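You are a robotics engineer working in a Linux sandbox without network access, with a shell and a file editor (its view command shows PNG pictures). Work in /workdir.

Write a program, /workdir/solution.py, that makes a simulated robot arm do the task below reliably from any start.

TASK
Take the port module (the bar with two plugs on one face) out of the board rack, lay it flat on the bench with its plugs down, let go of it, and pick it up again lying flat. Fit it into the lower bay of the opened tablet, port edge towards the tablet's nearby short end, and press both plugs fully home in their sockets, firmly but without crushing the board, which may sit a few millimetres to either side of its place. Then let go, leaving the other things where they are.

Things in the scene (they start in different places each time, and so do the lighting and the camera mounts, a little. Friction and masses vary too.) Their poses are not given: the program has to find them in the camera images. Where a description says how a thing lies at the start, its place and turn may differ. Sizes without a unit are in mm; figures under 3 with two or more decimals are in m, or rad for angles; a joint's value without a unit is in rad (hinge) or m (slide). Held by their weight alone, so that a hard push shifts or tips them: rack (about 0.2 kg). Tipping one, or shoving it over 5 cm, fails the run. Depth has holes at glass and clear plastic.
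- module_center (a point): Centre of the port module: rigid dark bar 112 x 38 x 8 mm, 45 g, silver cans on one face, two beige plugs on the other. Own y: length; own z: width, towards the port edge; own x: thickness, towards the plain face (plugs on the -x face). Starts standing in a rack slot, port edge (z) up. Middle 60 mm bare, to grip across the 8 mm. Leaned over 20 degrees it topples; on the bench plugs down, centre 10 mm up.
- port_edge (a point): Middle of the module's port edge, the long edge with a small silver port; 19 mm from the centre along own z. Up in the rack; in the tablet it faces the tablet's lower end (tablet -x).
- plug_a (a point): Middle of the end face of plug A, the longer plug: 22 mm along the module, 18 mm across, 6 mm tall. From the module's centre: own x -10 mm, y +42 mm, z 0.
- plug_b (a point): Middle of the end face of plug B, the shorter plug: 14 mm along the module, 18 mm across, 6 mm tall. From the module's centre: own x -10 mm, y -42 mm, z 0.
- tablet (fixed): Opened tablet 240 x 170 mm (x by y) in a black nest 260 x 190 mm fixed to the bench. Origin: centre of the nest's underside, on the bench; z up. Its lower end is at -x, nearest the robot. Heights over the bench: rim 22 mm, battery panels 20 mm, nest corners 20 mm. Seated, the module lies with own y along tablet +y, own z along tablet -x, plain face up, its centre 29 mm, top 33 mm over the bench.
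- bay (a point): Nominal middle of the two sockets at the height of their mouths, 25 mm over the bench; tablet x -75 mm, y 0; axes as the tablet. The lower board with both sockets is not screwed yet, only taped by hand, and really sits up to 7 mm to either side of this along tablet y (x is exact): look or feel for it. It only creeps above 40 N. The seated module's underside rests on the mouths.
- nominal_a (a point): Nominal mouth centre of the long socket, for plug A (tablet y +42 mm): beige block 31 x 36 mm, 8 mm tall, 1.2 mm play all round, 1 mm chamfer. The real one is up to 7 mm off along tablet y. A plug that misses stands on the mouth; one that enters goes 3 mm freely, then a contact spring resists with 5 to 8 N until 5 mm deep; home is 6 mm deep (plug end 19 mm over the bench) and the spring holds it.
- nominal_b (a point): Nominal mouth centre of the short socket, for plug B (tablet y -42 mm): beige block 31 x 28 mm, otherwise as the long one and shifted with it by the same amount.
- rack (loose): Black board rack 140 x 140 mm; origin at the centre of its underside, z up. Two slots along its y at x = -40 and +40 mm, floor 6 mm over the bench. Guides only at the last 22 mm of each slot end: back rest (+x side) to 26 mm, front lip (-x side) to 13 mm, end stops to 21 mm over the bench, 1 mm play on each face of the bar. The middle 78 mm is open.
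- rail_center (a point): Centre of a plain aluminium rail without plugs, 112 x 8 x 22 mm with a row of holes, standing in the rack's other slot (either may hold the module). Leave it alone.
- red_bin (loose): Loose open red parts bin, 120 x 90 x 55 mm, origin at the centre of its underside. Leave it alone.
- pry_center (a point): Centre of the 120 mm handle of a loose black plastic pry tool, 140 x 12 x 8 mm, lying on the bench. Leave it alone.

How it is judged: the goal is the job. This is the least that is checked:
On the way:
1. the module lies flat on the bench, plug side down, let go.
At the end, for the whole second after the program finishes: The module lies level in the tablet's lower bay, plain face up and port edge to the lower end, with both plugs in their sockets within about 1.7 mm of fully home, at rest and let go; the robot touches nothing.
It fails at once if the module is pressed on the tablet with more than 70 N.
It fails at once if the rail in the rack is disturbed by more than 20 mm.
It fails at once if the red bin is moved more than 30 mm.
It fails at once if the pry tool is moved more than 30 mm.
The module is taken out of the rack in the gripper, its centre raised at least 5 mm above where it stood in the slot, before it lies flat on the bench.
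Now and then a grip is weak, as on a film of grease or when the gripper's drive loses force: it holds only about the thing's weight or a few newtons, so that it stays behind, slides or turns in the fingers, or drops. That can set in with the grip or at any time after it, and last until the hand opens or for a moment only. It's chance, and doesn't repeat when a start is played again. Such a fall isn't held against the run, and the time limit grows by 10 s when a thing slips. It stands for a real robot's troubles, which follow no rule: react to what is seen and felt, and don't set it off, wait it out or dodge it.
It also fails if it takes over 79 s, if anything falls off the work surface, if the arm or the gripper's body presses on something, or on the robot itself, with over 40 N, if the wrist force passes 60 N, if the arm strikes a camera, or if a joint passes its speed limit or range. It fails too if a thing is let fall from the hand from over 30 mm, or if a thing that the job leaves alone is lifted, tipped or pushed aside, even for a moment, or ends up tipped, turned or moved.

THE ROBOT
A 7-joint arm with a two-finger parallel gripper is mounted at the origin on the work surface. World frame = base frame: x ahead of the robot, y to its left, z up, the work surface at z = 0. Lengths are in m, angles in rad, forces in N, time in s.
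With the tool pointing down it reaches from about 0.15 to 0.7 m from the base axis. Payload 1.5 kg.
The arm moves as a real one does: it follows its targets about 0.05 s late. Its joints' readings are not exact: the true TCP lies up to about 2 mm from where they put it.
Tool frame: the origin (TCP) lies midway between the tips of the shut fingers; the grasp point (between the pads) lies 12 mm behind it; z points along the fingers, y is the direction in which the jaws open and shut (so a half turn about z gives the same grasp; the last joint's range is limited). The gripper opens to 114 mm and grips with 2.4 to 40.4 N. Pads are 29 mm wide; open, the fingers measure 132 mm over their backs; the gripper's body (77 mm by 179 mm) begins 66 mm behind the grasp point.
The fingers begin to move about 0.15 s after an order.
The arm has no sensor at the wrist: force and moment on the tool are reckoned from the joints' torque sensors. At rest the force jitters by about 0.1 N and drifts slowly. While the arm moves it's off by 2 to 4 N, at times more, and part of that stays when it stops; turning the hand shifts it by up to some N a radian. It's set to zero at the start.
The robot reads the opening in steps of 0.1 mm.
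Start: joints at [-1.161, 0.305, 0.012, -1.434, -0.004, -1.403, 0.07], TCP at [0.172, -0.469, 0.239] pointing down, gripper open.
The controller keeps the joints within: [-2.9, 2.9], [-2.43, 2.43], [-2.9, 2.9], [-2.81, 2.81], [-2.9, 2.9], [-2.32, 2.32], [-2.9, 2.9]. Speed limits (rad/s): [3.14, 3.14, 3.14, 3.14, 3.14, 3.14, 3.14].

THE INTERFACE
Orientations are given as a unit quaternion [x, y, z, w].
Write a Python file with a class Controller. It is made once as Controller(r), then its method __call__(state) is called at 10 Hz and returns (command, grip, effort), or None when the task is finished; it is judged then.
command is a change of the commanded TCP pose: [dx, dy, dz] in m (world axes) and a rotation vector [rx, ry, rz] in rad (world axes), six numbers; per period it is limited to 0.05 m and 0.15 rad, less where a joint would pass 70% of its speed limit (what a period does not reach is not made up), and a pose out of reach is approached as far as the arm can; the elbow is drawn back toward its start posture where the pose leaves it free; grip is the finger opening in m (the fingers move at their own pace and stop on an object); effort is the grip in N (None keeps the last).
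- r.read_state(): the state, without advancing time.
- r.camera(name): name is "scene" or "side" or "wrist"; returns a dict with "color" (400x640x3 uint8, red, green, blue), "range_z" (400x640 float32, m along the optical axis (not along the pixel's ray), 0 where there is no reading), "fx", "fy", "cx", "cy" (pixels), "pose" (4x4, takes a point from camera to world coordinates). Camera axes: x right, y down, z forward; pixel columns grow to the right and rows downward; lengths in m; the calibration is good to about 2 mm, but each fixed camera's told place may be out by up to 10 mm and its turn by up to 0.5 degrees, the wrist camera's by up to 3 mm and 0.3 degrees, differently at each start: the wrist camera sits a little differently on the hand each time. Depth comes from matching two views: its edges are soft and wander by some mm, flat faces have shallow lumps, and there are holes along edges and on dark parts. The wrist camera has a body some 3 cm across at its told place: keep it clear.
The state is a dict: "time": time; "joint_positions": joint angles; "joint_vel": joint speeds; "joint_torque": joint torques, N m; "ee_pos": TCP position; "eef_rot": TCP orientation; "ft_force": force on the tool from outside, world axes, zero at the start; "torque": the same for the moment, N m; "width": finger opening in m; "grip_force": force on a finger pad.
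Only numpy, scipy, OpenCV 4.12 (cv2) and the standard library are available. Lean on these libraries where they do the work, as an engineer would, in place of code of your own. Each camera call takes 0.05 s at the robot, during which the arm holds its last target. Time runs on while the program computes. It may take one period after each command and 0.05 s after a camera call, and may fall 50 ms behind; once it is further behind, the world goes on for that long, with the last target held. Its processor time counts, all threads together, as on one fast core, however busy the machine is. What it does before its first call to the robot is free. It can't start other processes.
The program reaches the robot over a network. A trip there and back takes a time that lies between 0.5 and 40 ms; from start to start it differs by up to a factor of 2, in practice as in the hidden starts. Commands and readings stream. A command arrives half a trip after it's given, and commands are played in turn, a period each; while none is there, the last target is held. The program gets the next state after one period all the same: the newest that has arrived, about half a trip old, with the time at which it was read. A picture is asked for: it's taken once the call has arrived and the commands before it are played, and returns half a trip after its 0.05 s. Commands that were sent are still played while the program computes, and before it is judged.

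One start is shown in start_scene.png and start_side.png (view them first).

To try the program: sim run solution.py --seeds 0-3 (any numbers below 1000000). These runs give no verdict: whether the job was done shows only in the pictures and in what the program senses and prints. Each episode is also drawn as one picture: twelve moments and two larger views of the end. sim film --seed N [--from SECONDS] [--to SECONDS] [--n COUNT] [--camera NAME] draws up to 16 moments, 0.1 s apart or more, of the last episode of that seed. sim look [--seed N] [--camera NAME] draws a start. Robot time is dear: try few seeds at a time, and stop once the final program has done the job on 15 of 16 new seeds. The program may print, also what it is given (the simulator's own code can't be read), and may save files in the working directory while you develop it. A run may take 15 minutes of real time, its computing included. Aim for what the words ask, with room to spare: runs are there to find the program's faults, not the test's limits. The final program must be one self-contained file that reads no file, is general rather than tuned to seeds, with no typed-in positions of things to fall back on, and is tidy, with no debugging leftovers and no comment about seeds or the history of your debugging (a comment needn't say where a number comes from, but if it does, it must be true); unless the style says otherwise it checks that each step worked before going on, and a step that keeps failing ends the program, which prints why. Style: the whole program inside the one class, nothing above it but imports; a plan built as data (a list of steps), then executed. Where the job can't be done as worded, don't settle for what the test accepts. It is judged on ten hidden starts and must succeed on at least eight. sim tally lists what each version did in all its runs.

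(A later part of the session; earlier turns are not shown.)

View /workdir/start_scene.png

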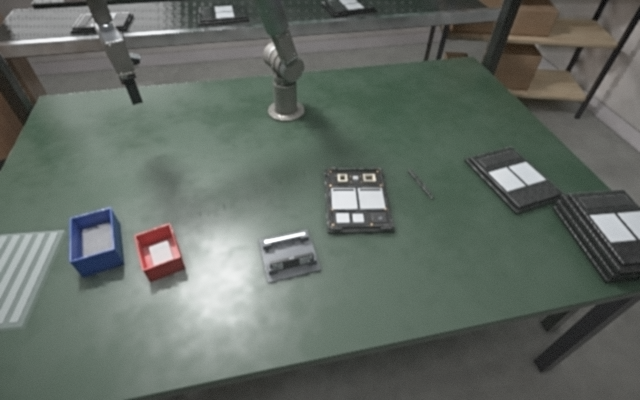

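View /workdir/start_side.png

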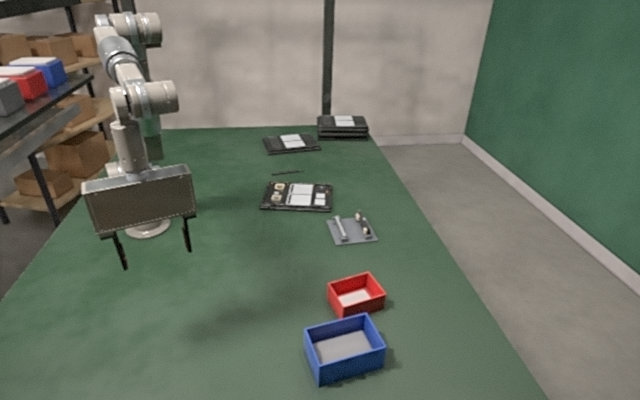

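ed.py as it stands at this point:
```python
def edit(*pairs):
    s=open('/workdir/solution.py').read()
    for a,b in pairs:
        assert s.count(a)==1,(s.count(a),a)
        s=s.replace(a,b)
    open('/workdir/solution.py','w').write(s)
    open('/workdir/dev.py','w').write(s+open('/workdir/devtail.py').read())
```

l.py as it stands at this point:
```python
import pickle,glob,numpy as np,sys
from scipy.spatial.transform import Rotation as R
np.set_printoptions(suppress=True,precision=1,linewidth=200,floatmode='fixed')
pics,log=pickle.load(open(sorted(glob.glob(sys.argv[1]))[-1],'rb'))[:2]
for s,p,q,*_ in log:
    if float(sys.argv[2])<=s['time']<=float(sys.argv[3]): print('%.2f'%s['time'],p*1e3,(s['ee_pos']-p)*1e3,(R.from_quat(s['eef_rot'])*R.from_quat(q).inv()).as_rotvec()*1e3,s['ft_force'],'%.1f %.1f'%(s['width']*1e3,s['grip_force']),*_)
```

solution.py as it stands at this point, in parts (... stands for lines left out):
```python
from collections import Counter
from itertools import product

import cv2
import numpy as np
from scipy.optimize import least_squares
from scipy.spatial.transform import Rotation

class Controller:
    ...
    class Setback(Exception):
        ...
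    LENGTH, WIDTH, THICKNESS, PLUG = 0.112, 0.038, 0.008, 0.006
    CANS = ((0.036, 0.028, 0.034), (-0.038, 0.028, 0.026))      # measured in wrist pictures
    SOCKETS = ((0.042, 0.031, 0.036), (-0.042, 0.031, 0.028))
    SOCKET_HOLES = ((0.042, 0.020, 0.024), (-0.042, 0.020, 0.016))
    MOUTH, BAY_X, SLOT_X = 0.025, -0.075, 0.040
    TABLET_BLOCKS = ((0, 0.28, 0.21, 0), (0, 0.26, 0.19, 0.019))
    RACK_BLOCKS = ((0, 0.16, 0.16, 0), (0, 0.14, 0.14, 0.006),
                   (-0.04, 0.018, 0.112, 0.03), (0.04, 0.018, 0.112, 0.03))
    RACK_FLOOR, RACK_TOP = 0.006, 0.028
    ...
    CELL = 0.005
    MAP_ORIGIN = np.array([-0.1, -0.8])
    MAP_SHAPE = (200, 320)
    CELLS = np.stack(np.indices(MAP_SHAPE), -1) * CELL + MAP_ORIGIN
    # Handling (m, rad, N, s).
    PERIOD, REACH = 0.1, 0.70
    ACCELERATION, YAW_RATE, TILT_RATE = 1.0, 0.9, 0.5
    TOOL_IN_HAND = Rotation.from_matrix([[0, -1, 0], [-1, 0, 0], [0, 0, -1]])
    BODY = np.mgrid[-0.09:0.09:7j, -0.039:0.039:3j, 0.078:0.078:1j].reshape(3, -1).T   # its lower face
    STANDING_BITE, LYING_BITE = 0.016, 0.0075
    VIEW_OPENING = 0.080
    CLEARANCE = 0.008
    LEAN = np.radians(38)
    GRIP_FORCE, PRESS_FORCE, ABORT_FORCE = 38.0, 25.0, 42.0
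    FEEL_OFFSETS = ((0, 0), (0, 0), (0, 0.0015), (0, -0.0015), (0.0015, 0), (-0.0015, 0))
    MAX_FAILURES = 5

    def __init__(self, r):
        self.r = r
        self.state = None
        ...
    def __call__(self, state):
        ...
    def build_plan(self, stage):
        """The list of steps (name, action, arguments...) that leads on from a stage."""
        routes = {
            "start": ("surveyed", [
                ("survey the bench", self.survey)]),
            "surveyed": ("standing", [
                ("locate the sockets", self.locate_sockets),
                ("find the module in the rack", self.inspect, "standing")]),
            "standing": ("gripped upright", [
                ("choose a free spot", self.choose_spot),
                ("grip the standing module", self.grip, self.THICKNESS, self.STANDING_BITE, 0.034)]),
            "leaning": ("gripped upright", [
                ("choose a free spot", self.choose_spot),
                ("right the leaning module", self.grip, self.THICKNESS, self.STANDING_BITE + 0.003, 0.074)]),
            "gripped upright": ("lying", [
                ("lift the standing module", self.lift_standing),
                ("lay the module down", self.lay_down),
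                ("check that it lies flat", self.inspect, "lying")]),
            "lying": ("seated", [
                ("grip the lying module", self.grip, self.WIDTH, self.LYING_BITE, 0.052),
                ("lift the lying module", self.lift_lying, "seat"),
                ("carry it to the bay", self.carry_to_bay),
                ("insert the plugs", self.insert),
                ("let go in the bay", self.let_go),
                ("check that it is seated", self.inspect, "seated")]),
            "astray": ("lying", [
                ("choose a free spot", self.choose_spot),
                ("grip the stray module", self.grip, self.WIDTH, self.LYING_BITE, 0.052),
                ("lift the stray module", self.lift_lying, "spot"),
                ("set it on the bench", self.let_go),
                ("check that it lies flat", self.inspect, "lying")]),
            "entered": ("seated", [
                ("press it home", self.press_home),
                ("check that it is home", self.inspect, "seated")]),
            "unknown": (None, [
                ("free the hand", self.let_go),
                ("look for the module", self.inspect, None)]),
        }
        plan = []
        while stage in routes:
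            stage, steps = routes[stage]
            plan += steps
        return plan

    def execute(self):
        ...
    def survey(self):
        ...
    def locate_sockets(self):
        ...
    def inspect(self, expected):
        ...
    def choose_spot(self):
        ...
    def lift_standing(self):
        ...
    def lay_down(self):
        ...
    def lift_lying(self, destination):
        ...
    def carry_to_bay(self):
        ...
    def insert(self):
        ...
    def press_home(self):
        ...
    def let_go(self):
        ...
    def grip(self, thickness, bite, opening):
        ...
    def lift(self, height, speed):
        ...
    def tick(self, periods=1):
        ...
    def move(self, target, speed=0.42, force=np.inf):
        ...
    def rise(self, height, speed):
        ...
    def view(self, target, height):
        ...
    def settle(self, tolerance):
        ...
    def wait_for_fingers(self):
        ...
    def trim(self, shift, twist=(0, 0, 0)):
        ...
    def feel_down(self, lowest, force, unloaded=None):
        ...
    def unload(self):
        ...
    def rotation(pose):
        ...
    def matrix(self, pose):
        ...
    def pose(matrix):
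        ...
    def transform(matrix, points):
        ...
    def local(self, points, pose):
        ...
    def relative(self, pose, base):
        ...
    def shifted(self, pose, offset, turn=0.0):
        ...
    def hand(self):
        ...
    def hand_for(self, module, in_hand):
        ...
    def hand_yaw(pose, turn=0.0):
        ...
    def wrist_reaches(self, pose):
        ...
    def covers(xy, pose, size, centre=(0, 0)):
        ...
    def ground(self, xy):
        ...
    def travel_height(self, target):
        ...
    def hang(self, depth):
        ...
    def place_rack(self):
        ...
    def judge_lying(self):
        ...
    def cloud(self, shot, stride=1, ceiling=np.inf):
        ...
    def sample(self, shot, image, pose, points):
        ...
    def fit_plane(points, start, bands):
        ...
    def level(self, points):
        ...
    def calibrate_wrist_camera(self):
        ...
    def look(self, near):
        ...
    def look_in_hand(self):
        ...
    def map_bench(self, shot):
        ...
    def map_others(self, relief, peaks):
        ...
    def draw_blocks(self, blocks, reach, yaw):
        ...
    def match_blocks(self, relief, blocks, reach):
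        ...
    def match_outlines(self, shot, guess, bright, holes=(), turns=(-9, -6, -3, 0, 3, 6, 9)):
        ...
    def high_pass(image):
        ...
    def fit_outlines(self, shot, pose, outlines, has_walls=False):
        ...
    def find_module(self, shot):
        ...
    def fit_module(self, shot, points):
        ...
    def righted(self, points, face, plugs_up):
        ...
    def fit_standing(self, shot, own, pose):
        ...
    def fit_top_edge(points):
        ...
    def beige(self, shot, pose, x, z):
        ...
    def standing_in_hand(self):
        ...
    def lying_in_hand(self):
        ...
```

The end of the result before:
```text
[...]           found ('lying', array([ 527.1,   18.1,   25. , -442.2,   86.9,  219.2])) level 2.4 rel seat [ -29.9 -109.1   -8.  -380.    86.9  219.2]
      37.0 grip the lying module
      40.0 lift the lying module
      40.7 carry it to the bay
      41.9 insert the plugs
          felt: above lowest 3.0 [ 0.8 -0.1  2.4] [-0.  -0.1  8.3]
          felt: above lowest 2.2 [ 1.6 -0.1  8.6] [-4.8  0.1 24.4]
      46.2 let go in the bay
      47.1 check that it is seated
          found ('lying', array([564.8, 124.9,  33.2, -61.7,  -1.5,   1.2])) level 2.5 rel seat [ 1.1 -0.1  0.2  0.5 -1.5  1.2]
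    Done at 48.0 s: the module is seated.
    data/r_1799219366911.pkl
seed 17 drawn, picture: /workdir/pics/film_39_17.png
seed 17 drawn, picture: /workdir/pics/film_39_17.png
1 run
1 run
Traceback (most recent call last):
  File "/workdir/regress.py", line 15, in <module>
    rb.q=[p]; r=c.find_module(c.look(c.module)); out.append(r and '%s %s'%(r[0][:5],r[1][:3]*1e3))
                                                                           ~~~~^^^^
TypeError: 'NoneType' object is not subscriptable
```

```bash
cd /workdir; cat > t3.py <<'E'
from solution import *
import pickle,glob
for f in sorted(glob.glob('data/r_*')):
    pics,log,d=pickle.load(open(f,'rb')); c=Controller(None); out=[]
    for n,p,s,name in pics[5:]:
        if name not in('find the module in the rack','lift the standing module'): continue
        P=c.local(c.cloud(p),d['rack']); lv=np.median(P[(abs(P[:,0])<.015)&(abs(P[:,1])<.05)&(P[:,2]<.02),2])-.006
        k=(abs(P[:,0]-d['rail_x'])<.012)&(abs(P[:,1])<.07)&(abs(P[:,2]-lv-.028)<.001)&(abs(P[:,1])<.03)
        if k.sum()>30: out.append(np.median(P[k,0])*1e3)
    print(np.round(np.array(out[1:])-out[0],1) if out else None,end=' ')
E
python3 t3.py 2>/dev/null; echo; sed -n 288,470p solution.py; awk 'length>120' solution.py; sim run solution.py --seeds 100-103
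```

```text
[-1.] [-3.8] [-1.3] [-1.] [-2.3] [-0.2] [-1.1] [-0.4] [-1.5] [-0.5] [-0.5] [-1.2] [-1.1 -2. ] [-0.6] [-1.2 -1.2] [-0.2] [-0.2 -0.7] [-0.3] [ 0.7 -1. ] [-1.1] [-2.5] [-0.6 -1. ] [-0.7] [-2.5] 
        yield from self.unload()

    def press_home(self):
        """Presses on the middle of the module with the shut fingers."""
        self.stage = "unknown"
        self.opening = 0.0
        yield from self.move(np.r_[self.module[:2], self.module[2] + 0.02, self.seat[3:]])
        yield from self.tick(3)
        yield from self.move(self.goal - [0, 0, 0.015, 0, 0, 0], speed=0.06)
        yield from self.tick(3)
        yield from self.feel_down(self.seat[2] - 0.004, self.PRESS_FORCE)
        yield from self.tick(3)
        yield from self.rise(self.seat[2] + 0.025, speed=0.08)

    def let_go(self):
        """Opens the hand and raises it; what it still carries is first set on the free spot."""
        self.held = None
        yield from self.wait_for_fingers()
        gripping = self.opening == 0 and self.state["width"] > 0.004
        if gripping and self.lifted:
            lying = self.state["width"] > self.WIDTH - 0.003
            hang = self.THICKNESS + self.PLUG if lying else self.WIDTH
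            yield from self.rise(self.travel_height(self.spot) + hang, speed=0.1)
            place = self.hand_for(self.spot, np.r_[0, 0, 0, self.in_hand[3], 0, 0])
            yield from self.move(np.r_[place[:2], self.goal[2], place[3:]], speed=0.25)
            yield from self.move(place + [0, 0, hang + 0.003, 0, 0, 0], speed=0.05)
            yield from self.tick(2)
            yield from self.feel_down(0.004, 4.0)
            yield from self.unload()
            self.module = self.spot.copy()
        self.lifted = False
        if gripping:
            self.opening = self.state["width"] + 0.018
            yield from self.tick(4)
        yield from self.rise(self.goal[2] + 0.02, speed=0.08)

    def grip(self, thickness, bite, opening):
        """Straddles the module with the fingertips up to `bite` below its top, and closes on it."""
        self.stage = "unknown"
        x, y, z = self.local(self.surroundings, self.module).T
        under_fingers = z[(abs(x) > thickness / 2 + 0.005) & (abs(x) < opening / 2 + 0.01) & (abs(y) < 0.016)]
        if len(under_fingers):
            bite = min(bite, -np.percentile(under_fingers, 97) - 0.002)
        self.in_hand = np.array([0, 0, bite, np.pi * (not self.wrist_reaches(self.module)), 0, 0])
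        grasp = self.hand_for(self.module, self.in_hand)
        body = self.transform(self.matrix(grasp), self.BODY)
        if bite < 0.003 or (body[:, 2] < self.ground(body[:, :2]) + 0.004).any():
            raise self.Setback("there is no room for the hand")
        self.opening = opening
        yield from self.move(self.shifted(grasp, [0, 0, bite + 0.008]), speed=0.2)
        yield from self.settle(0.0015)
        yield from self.move(grasp, speed=0.04, force=10.0)
        yield from self.settle(0.0008)
        self.opening = 0.0
        yield from self.tick(3)
        yield from self.wait_for_fingers()
        if abs(self.state["width"] - thickness) > 0.002:
            raise self.Setback(f"the fingers closed to {self.state['width'] * 1000:.1f} mm")
        self.held, self.picked_at = self.state["width"], self.module[:2].copy()

    def lift(self, height, speed):
        """Raises the gripped module, and puts it straight back if the grip is felt to weaken."""
        grasp = self.goal.copy()
        for command in self.rise(height, speed):
            yield command
            if self.state["grip_force"] < self.GRIP_FORCE / 2:
                break
        else:
            self.lifted = True
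            return
        self.goal[2] = self.state["ee_pos"][2]
        yield from self.move(np.r_[grasp[:2], min(grasp[2] + 0.008, self.goal[2]), grasp[3:]], speed=0.05)
        yield from self.feel_down(grasp[2] + 0.001, 4.0)
        raise self.Setback("the grip is weak")

    # ---------------------------------------------------------------- motion

    def tick(self, periods=1):
        """Commands the goal pose, watching the grip and the wrist force."""
        for _ in range(periods):
            position, rotation = self.goal[:3].copy(), self.rotation(self.goal)
            change = np.r_[position - self.sent[0], (rotation * self.sent[1].inv()).as_rotvec()]
            self.sent = (position, rotation)
            yield change, self.opening, self.GRIP_FORCE
            if self.held:
                if self.state["grip_force"] > 1:
                    self.module = self.pose(self.matrix(self.hand()) @ self.matrix(self.in_hand))
                if abs(self.state["width"] - self.held) > 0.003:
                    self.goal[2] = max(self.goal[2], self.state["ee_pos"][2])
                    raise self.Setback("the module slipped")
            if np.linalg.norm(self.state["ft_force"]) > self.ABORT_FORCE:
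                self.goal[:3] = self.state["ee_pos"] + np.array([0, 0, 0.002])
                raise self.Setback("the hand met too much force")

    def move(self, target, speed=0.42, force=np.inf):
        """Moves smoothly in a straight line; gives up if the hand meets more than `force`."""
        start, unloaded = self.goal.copy(), np.array(self.state["ft_force"])
        way = target - start
        distance = np.linalg.norm(way[:3])
        duration = max(1.5 * distance / speed, np.sqrt(6 * distance / self.ACCELERATION),
                       1.5 * np.linalg.norm(way[3:] / [self.YAW_RATE, self.TILT_RATE, self.TILT_RATE]))
        count = max(2, int(np.ceil(duration / self.PERIOD)))
        for share in np.arange(1, count + 1) / count:
            self.goal = start + way * share ** 2 * (3 - 2 * share)
            yield from self.tick()
            if np.linalg.norm(self.state["ft_force"] - unloaded) > force:
                self.goal[:3] = self.state["ee_pos"]
                raise self.Setback("the fingers ran into something")

    def rise(self, height, speed):
        if height > self.goal[2]:
            yield from self.move(np.r_[self.goal[:2], height, self.goal[3:]], speed)

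    def view(self, target, height):
        """Brings the wrist camera nearly straight over a pose, with the TCP at the given height."""
        upright = np.r_[target[:2], height, target[3], 0, 0]
        upright[3] = self.hand_yaw(upright, np.pi * (not self.wrist_reaches(upright)))
        over = self.shifted(upright, [0, 0.042, 0])
        over[:2] *= min(1, self.REACH / np.linalg.norm(over[:2]))
        yield from self.move(over)
        yield from self.settle(0.002)

    def settle(self, tolerance):
        """Waits until the hand rests at its goal, trimming away what error stays."""
        yield from self.tick(2)
        for waited in range(14):
            before = np.array(self.state["ee_pos"])
            yield from self.tick()
            error = self.goal[:3] - self.state["ee_pos"]
            twist = (self.rotation(self.goal) * self.rotation(self.hand()).inv()).as_rotvec()
            drift = self.state["ee_pos"] - before
            if max(abs(error).max(), 0.1 * abs(twist).max(), 2 * abs(drift).max()) < tolerance:
                return
            if waited >= 2:
                self.trim(0.2 * error, 0.2 * twist)

    def wait_for_fingers(self):
        for _ in range(12):
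            before = self.state["width"]
            yield from self.tick()
            if abs(self.state["width"] - before) < 0.0003:
                return

    def trim(self, shift, twist=(0, 0, 0)):
        self.sent = (self.sent[0] - shift, Rotation.from_rotvec(twist).inv() * self.sent[1])

    def feel_down(self, lowest, force, unloaded=None):
        """Creeps straight down until the hand is pushed back with `force` or reaches `lowest`."""
        if unloaded is None:
            unloaded = self.state["ft_force"][2]
        for _ in range(80):
            load = self.state["ft_force"][2] - unloaded
            if load > force:
                return
            if self.state["ee_pos"][2] < lowest:
                self.goal[2] = max(self.goal[2], lowest - max(load, 0) * 0.0003)
                return
            if load < 3:
                self.trim(0.25 * (self.goal[:3] - self.state["ee_pos"]) * [1, 1, 0])
            self.goal[2] -= 0.0008
            yield from self.tick()
        raise self.Setback("the hand does not come down")

    def unload(self):
        """Takes the pressure off, so that the arm does not spring when the fingers open."""
        yield from self.move(np.r_[self.goal[:2], self.state["ee_pos"][2] + 0.0015, self.goal[3:]], speed=0.04)
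        yield from self.tick(2)

    # -------------------------------------------------------------- geometry

    @staticmethod
    def rotation(pose):
        return Rotation.from_euler("ZYX", pose[3:])

    def matrix(self, pose):
        matrix = np.eye(4)
        matrix[:3, :3], matrix[:3, 3] = self.rotation(pose).as_matrix(), pose[:3]
        return matrix

    @staticmethod
    def pose(matrix):
        return np.r_[matrix[:3, 3], Rotation.from_matrix(matrix[:3, :3]).as_euler("ZYX")]

seed 100: ran (34.06 s, 0.32 s of it while the program computed)
  peaks (forces smoothed over 0.04 s; joint_speed as a share of its limit): {'wrist_N': 29.38, 'joint_speed': 0.67}
  printed:
    Done at 32.7 s: the module is seated.
seed 101: ran (34.26 s, 0.3 s of it while the program computed)
  peaks (forces smoothed over 0.04 s; joint_speed as a share of its limit): {'wrist_N': 26.95, 'joint_speed': 0.42}
  printed:
    Done at 32.9 s: the module is seated.
seed 102: ran (35.48 s, 0.3 s of it while the program computed)
  peaks (forces smoothed over 0.04 s; joint_speed as a share of its limit): {'wrist_N': 27.73, 'joint_speed': 0.43}
  printed:
    Done at 34.1 s: the module is seated.
seed 103: ran (32.63 s, 0.28 s of it while the program computed)
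  peaks (forces smoothed over 0.04 s; joint_speed as a share of its limit): {'wrist_N': 28.2, 'joint_speed': 0.53}
  printed:
    Done at 31.2 s: the module is seated.
seed 100 drawn, picture: /workdir/pics/film_43_100.png
seed 101 drawn, picture: /workdir/pics/film_43_101.png
seed 102 drawn, picture: /workdir/pics/film_43_102.png
seed 103 drawn, picture: /workdir/pics/film_43_103.png
4 run
```

```bash
cd /workdir; python3 - <<'E'
from ed import edit
edit(('''        for command in self.rise(height, speed):
''','''        for command in chain(self.creep_up(), self.rise(height, speed)):
'''),
('import product','import chain, product'),
('''    def view(self''','''    def creep_up(self):
        """Starts upward slowly: the joints' friction reverses, which would sway a faster hand."""
        for _ in range(7):
            self.hold_line()
            self.goal[2] += self.CREEP
            yield from self.tick()

    def view(self'''),
('''                self.trim(0.25 * (self.goal[:3] - self.state["ee_pos"]) * [1, 1, 0])
            self.goal[2] -= 0.0008
''','''                self.hold_line()
            self.goal[2] -= self.CREEP
'''),
('''    def feel_down(''','''    def hold_line(self):
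        """Trims the sideways error during a vertical move."""
        self.trim(0.25 * (self.goal[:3] - self.state["ee_pos"]) * [1, 1, 0])

    def feel_down('''),
('''    CLEARANCE = 0.008
''','''    CLEARANCE = 0.008
    CREEP = 0.0008                        # per period
'''))
E
mkdir -p old; mv data/r_* old/; sim run dev.py --seeds 18-19 | grep -E "seed|peaks|could|Done|Stop|WEAK"; python3 t3.py; echo; python3 l.py 'data/r_*' 0 30 | grep "lift the standing" | cut -c1-60
```

```text
seed 18: ran (36.94 s, 0.31 s of it while the program computed)
  peaks (forces smoothed over 0.04 s; joint_speed as a share of its limit): {'wrist_N': 28.32, 'joint_speed': 0.49}
    Done at 35.5 s: the module is seated.
seed 19: ran (45.97 s, 0.29 s of it while the program computed)
  peaks (forces smoothed over 0.04 s; joint_speed as a share of its limit): {'wrist_N': 28.42, 'joint_speed': 0.56}
    26.7 s: could not lift the lying module: the grip is weak
    Done at 44.6 s: the module is seated.
seed 18 drawn, picture: /workdir/pics/film_45_18.png
seed 19 drawn, picture: /workdir/pics/film_45_19.png
[0.3] [-0.9] 
12.43 [ 585.3 -258.4   28.7] [ 0.7 -0.0  0.0] [-0.3 -0.5 -0.
12.53 [ 585.3 -258.4   29.5] [ 0.7 -0.0 -0.8] [-0.2 -0.5 -0.
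12.63 [ 585.3 -258.4   30.3] [ 0.7 -0.0 -1.6] [ 0.0 -0.5 -0.
12.73 [ 585.3 -258.4   31.1] [ 0.7 -0.0 -2.4] [ 0.2 -0.6 -0.
12.83 [ 585.3 -258.4   31.9] [ 0.7  0.0 -3.2] [ 0.3 -0.6 -0.
12.93 [ 585.3 -258.4   32.7] [-0.1  0.3 -3.7] [ 1.2  1.4 -0.
13.03 [ 585.3 -258.4   33.5] [-0.4  0.1 -3.0] [ 0.9  1.0 -0.
13.13 [ 585.3 -258.4   34.9] [-0.6 -0.0 -3.0] [0.7 0.8 0.3] 
13.23 [ 585.3 -258.4   38.4] [-1.0  0.3 -5.4] [ 1.1  1.2 -0.
13.33 [ 585.3 -258.4   43.2] [-1.6  0.5 -8.3] [ 1.7  2.8 -0.
13.43 [ 585.3 -258.4   48.5] [-1.9  0.5 -9.0] [ 1.8  3.8 -0.
13.53 [ 585.3 -258.4   53.3] [-1.3  0.2 -8.2] [ 1.1  2.3 -1.
13.63 [ 585.3 -258.4   56.8] [-0.7 -0.1 -6.1] [ 0.4  0.6 -1.
13.73 [ 585.3 -258.4   58.2] [-0.4 -0.2 -2.7] [ 0.1 -0.3 -1.
13.83 [ 585.3 -258.4   58.2] [-0.2 -0.2  0.3] [-0.1 -0.6 -1.
13.93 [ 585.3 -258.4   58.2] [-0.3 -0.2  1.1] [ 0.1 -0.5 -1.
```

```bash
cd /workdir; md5sum solution.py; for s in 200-203 204-207; do sim run solution.py --seeds $s | grep -vE "printed|drawn"; done
```

```text
013b9f4d24a521b18fb9552e5af2b437  solution.py
seed 200: ran (36.73 s, 0.3 s of it while the program computed)
  peaks (forces smoothed over 0.04 s; joint_speed as a share of its limit): {'wrist_N': 28.95, 'joint_speed': 0.44}
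    Done at 35.3 s: the module is seated.
seed 201: ran (37.16 s, 0.22 s of it while the program computed)
  peaks (forces smoothed over 0.04 s; joint_speed as a share of its limit): {'wrist_N': 27.96, 'joint_speed': 0.45}
    Done at 35.8 s: the module is seated.
seed 202: ran (34.97 s, 0.18 s of it while the program computed)
  peaks (forces smoothed over 0.04 s; joint_speed as a share of its limit): {'wrist_N': 27.62, 'joint_speed': 0.43}
    Done at 33.6 s: the module is seated.
seed 203: ran (36.31 s, 0.31 s of it while the program computed)
  peaks (forces smoothed over 0.04 s; joint_speed as a share of its limit): {'wrist_N': 28.91, 'joint_speed': 0.45}
    Done at 34.9 s: the module is seated.
4 run
seed 204: ran (36.87 s, 0.33 s of it while the program computed)
  peaks (forces smoothed over 0.04 s; joint_speed as a share of its limit): {'wrist_N': 26.86, 'joint_speed': 0.45}
    Done at 35.5 s: the module is seated.
seed 205: ran (38.38 s, 0.17 s of it while the program computed)
  peaks (forces smoothed over 0.04 s; joint_speed as a share of its limit): {'wrist_N': 27.34, 'joint_speed': 0.59}
    Done at 37.0 s: the module is seated.
seed 206: ran (35.73 s, 0.23 s of it while the program computed)
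  peaks (forces smoothed over 0.04 s; joint_speed as a share of its limit): {'wrist_N': 25.87, 'joint_speed': 0.5}
    Done at 34.3 s: the module is seated.
seed 207: ran (37.2 s, 0.17 s of it while the program computed)
  peaks (forces smoothed over 0.04 s; joint_speed as a share of its limit): {'wrist_N': 27.47, 'joint_speed': 0.75}
    Done at 35.8 s: the module is seated.
4 run
```

```bash
cd /workdir; for s in 208-211 212-215; do sim run solution.py --seeds $s | grep -vE "printed|drawn"; done; python3 - <<'E'
import cv2,glob,numpy as np
ims=[]
for s in range(200,216):
    im=cv2.imread(sorted(glob.glob(f'/workdir/pics/film_*_{s}.png'))[-1]); ims.append(cv2.resize(im[675:,:600],(400,300)))
cv2.imwrite('/workdir/m.png',np.vstack([np.hstack(ims[i:i+4]) for i in range(0,16,4)]))
ims=[]
for s in range(200,216):
    im=cv2.imread(sorted(glob.glob(f'/workdir/pics/film_*_{s}.png'))[-1]); ims.append(np.hstack([im[40:200,:300],im[490:650,900:]]))
cv2.imwrite('/workdir/m2.png',np.vstack([np.hstack(ims[i:i+2]) for i in range(0,16,2)]))
E
```

View /workdir/m.png

View /workdir/m2.png

```text
seed 208: ran (36.83 s, 0.33 s of it while the program computed)
  peaks (forces smoothed over 0.04 s; joint_speed as a share of its limit): {'wrist_N': 27.16, 'joint_speed': 0.44}
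    Done at 35.4 s: the module is seated.
seed 209: ran (36.43 s, 0.19 s of it while the program computed)
  peaks (forces smoothed over 0.04 s; joint_speed as a share of its limit): {'wrist_N': 27.57, 'joint_speed': 0.49}
    Done at 35.0 s: the module is seated.
seed 210: ran (34.65 s, 0.33 s of it while the program computed)
  peaks (forces smoothed over 0.04 s; joint_speed as a share of its limit): {'wrist_N': 27.3, 'joint_speed': 0.49}
    Done at 33.2 s: the module is seated.
seed 211: ran (36.84 s, 0.3 s of it while the program computed)
  peaks (forces smoothed over 0.04 s; joint_speed as a share of its limit): {'wrist_N': 29.38, 'joint_speed': 0.44}
    Done at 35.5 s: the module is seated.
4 run
seed 212: ran (35.26 s, 0.34 s of it while the program computed)
  peaks (forces smoothed over 0.04 s; joint_speed as a share of its limit): {'wrist_N': 29.95, 'joint_speed': 0.47}
    Done at 33.9 s: the module is seated.
seed 213: ran (36.13 s, 0.3 s of it while the program computed)
  peaks (forces smoothed over 0.04 s; joint_speed as a share of its limit): {'wrist_N': 27.0, 'joint_speed': 0.68}
    Done at 34.7 s: the module is seated.
seed 214: ran (35.73 s, 0.35 s of it while the program computed)
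  peaks (forces smoothed over 0.04 s; joint_speed as a share of its limit): {'wrist_N': 25.34, 'joint_speed': 0.66}
    Done at 34.3 s: the module is seated.
seed 215: ran (36.56 s, 0.32 s of it while the program computed)
  peaks (forces smoothed over 0.04 s; joint_speed as a share of its limit): {'wrist_N': 27.75, 'joint_speed': 0.54}
    Done at 35.2 s: the module is seated.
4 run
```

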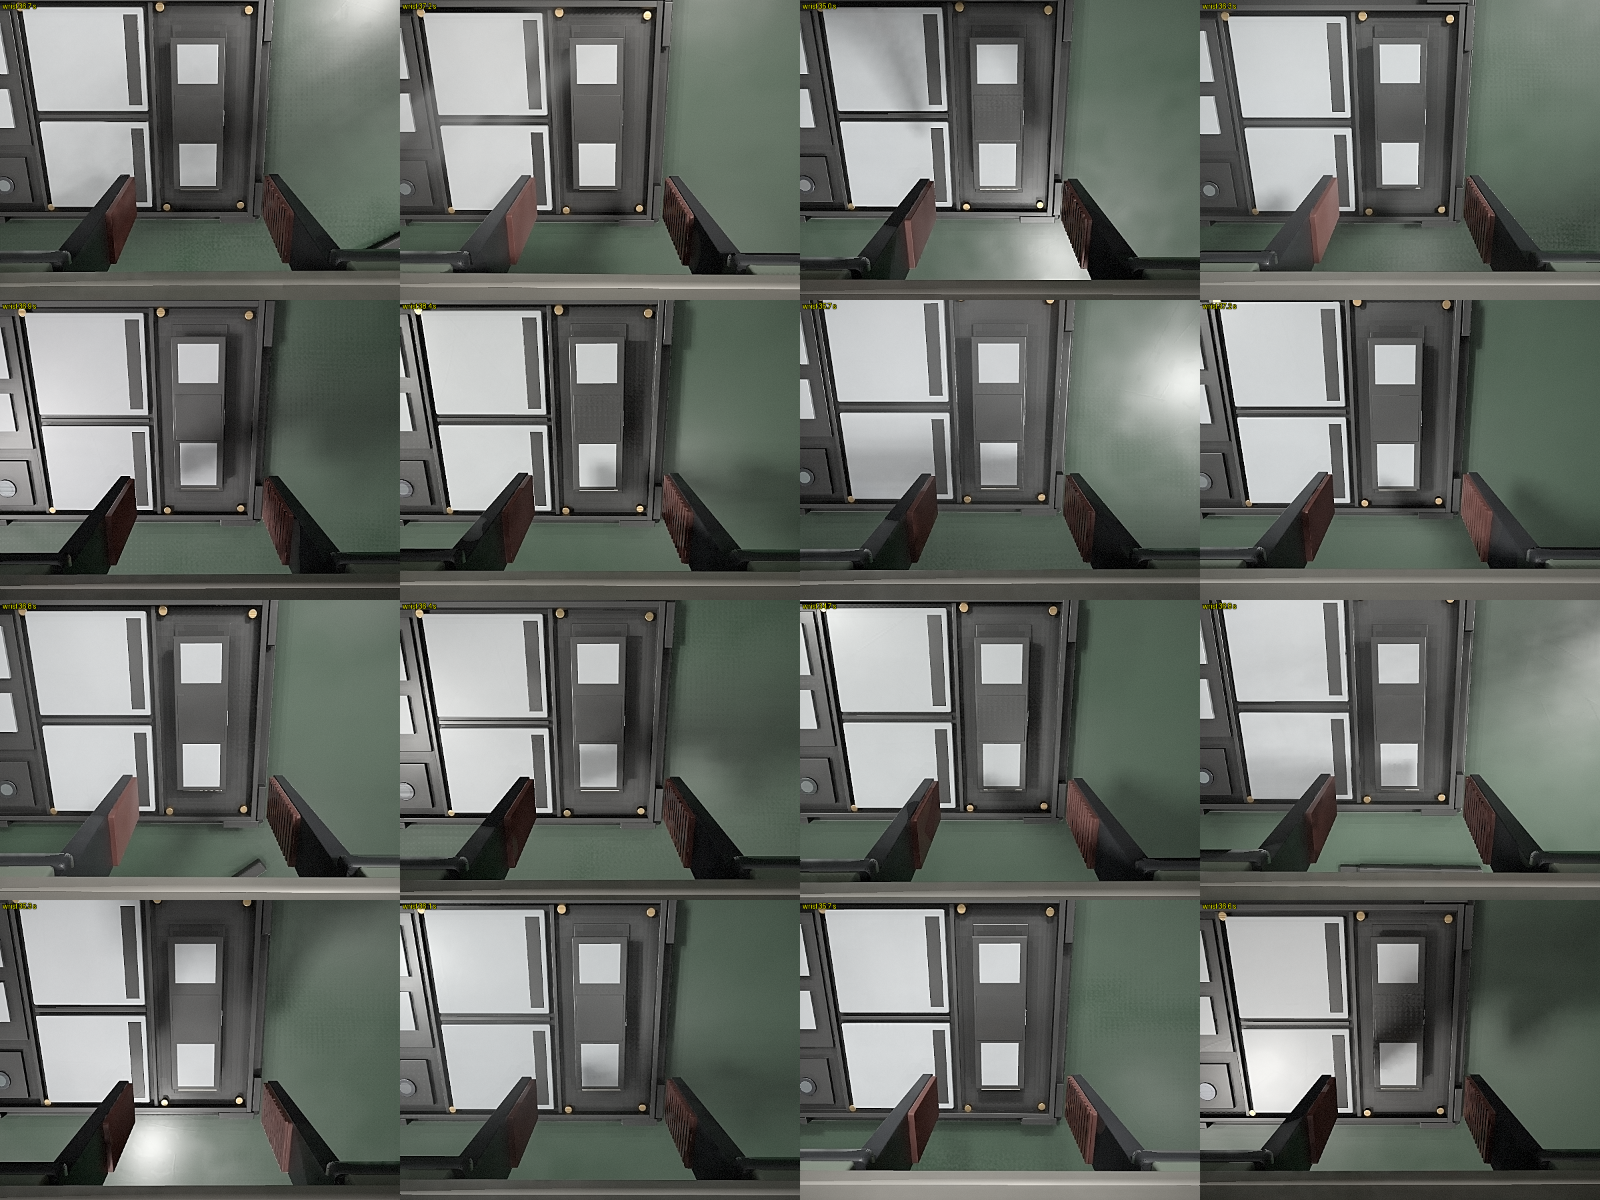

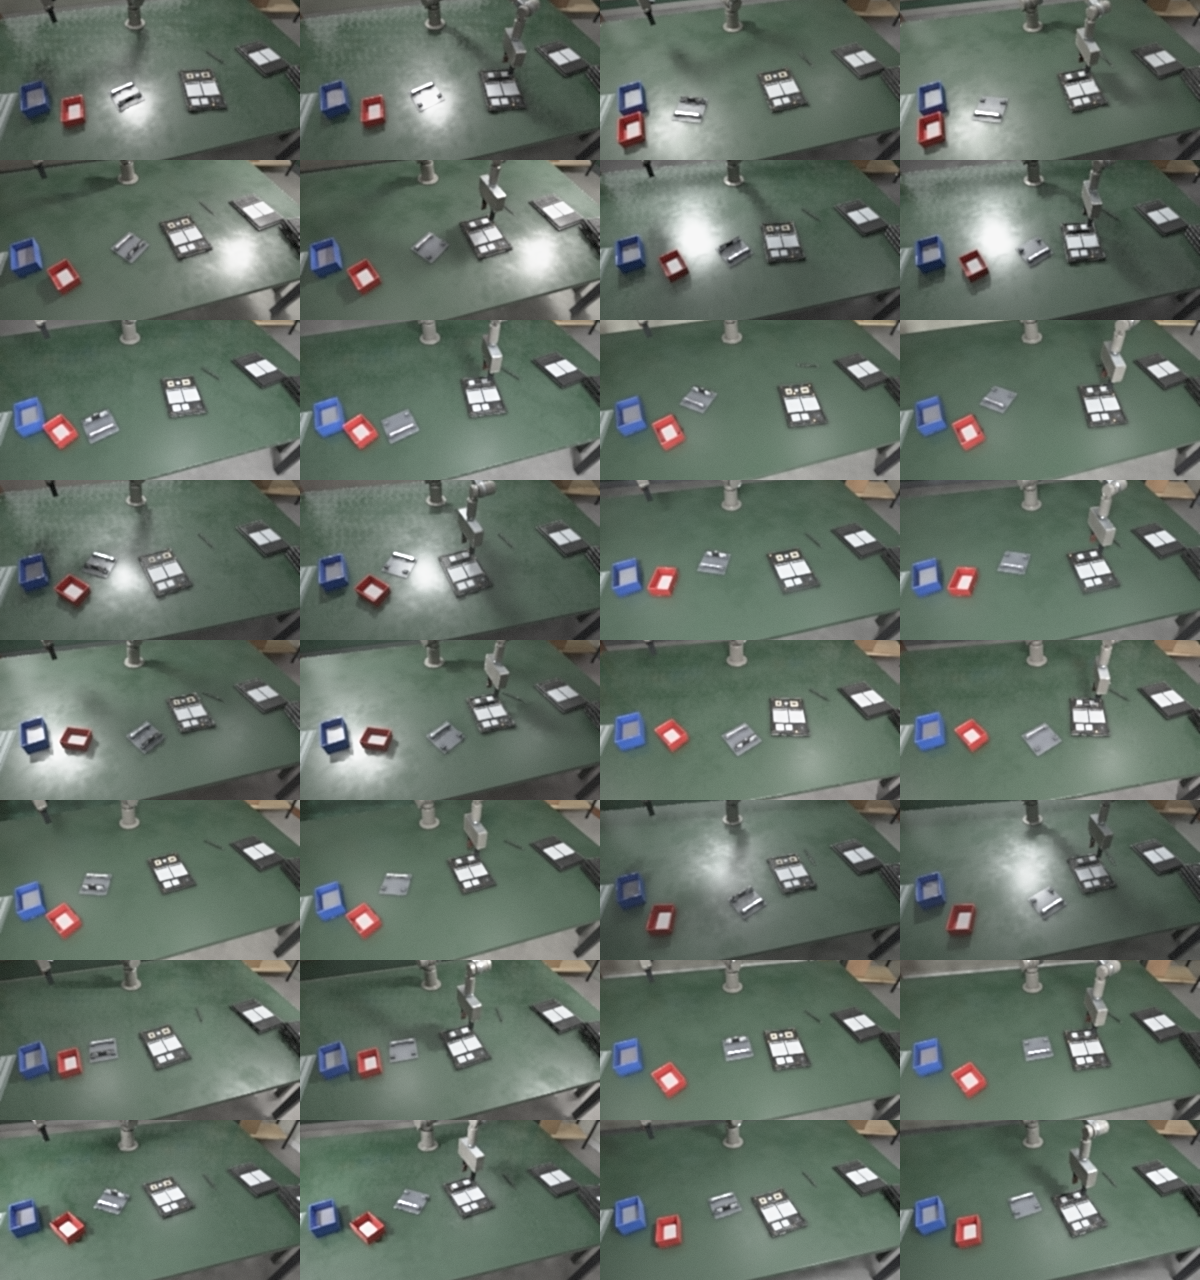

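```bash
cd /workdir; sim tally | tail -30; mkdir -p scratch; mv data old inj* dev*.py ed.py explore.py p1.py snap.py coarse.py js.py k.py l.py t*.py v.py replay.py regress.py m.png m2.png scratch/; rm -rf __pycache__; md5sum solution.py; grep -niE "seed|debug|open\(|pickle" solution.py; ls
```

```text
versions 1-10: 30 runs
version 11, inj_7.py: 1 runs, on seeds 7; peak wrist force 22 N, highest fall 10 mm, largest shift of a thing to be left alone 1 mm
version 12, inj_10.py: 1 runs, on seeds 10; peak wrist force 24 N, highest fall 18 mm, largest shift of a thing to be left alone 0 mm
version 13, injA.py: 1 runs, on seeds 14; peak wrist force 28 N, highest fall 0 mm, largest shift of a thing to be left alone 0 mm
version 14, injB.py: 1 runs, on seeds 15; peak wrist force 29 N, highest fall 0 mm, largest shift of a thing to be left alone 0 mm
version 15, inj_16.py: 1 runs, on seeds 16; peak wrist force 4 N, highest fall 6 mm, largest shift of a thing to be left alone 2 mm
version 16, inj_17.py: 1 runs, on seeds 17; peak wrist force 3 N, highest fall 6 mm, largest shift of a thing to be left alone 4 mm
version 17, inj_18.py: 1 runs, on seeds 18; peak wrist force 31 N, highest fall 21 mm, largest shift of a thing to be left alone 1 mm
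version 18, inj_16.py: 1 runs, on seeds 16; peak wrist force 28 N, highest fall 5 mm, largest shift of a thing to be left alone 1 mm
version 19, inj_17.py: 1 runs, on seeds 17; peak wrist force 25 N, highest fall 4 mm, largest shift of a thing to be left alone 4 mm
version 20, solution.py: 4 runs, on seeds 100-103; peak wrist force 29 N, highest fall 0 mm, largest shift of a thing to be left alone 2 mm
version 21, dev.py: 2 runs, on seeds 18-19; peak wrist force 28 N, highest fall 0 mm, largest shift of a thing to be left alone 1 mm
version 22, solution.py as it stands: 16 runs, on seeds 200-215; peak wrist force 30 N, highest fall 0 mm, largest shift of a thing to be left alone 1 mm
013b9f4d24a521b18fb9552e5af2b437  solution.py
pics
scratch
solution.py
start_scene.png
start_side.png
```

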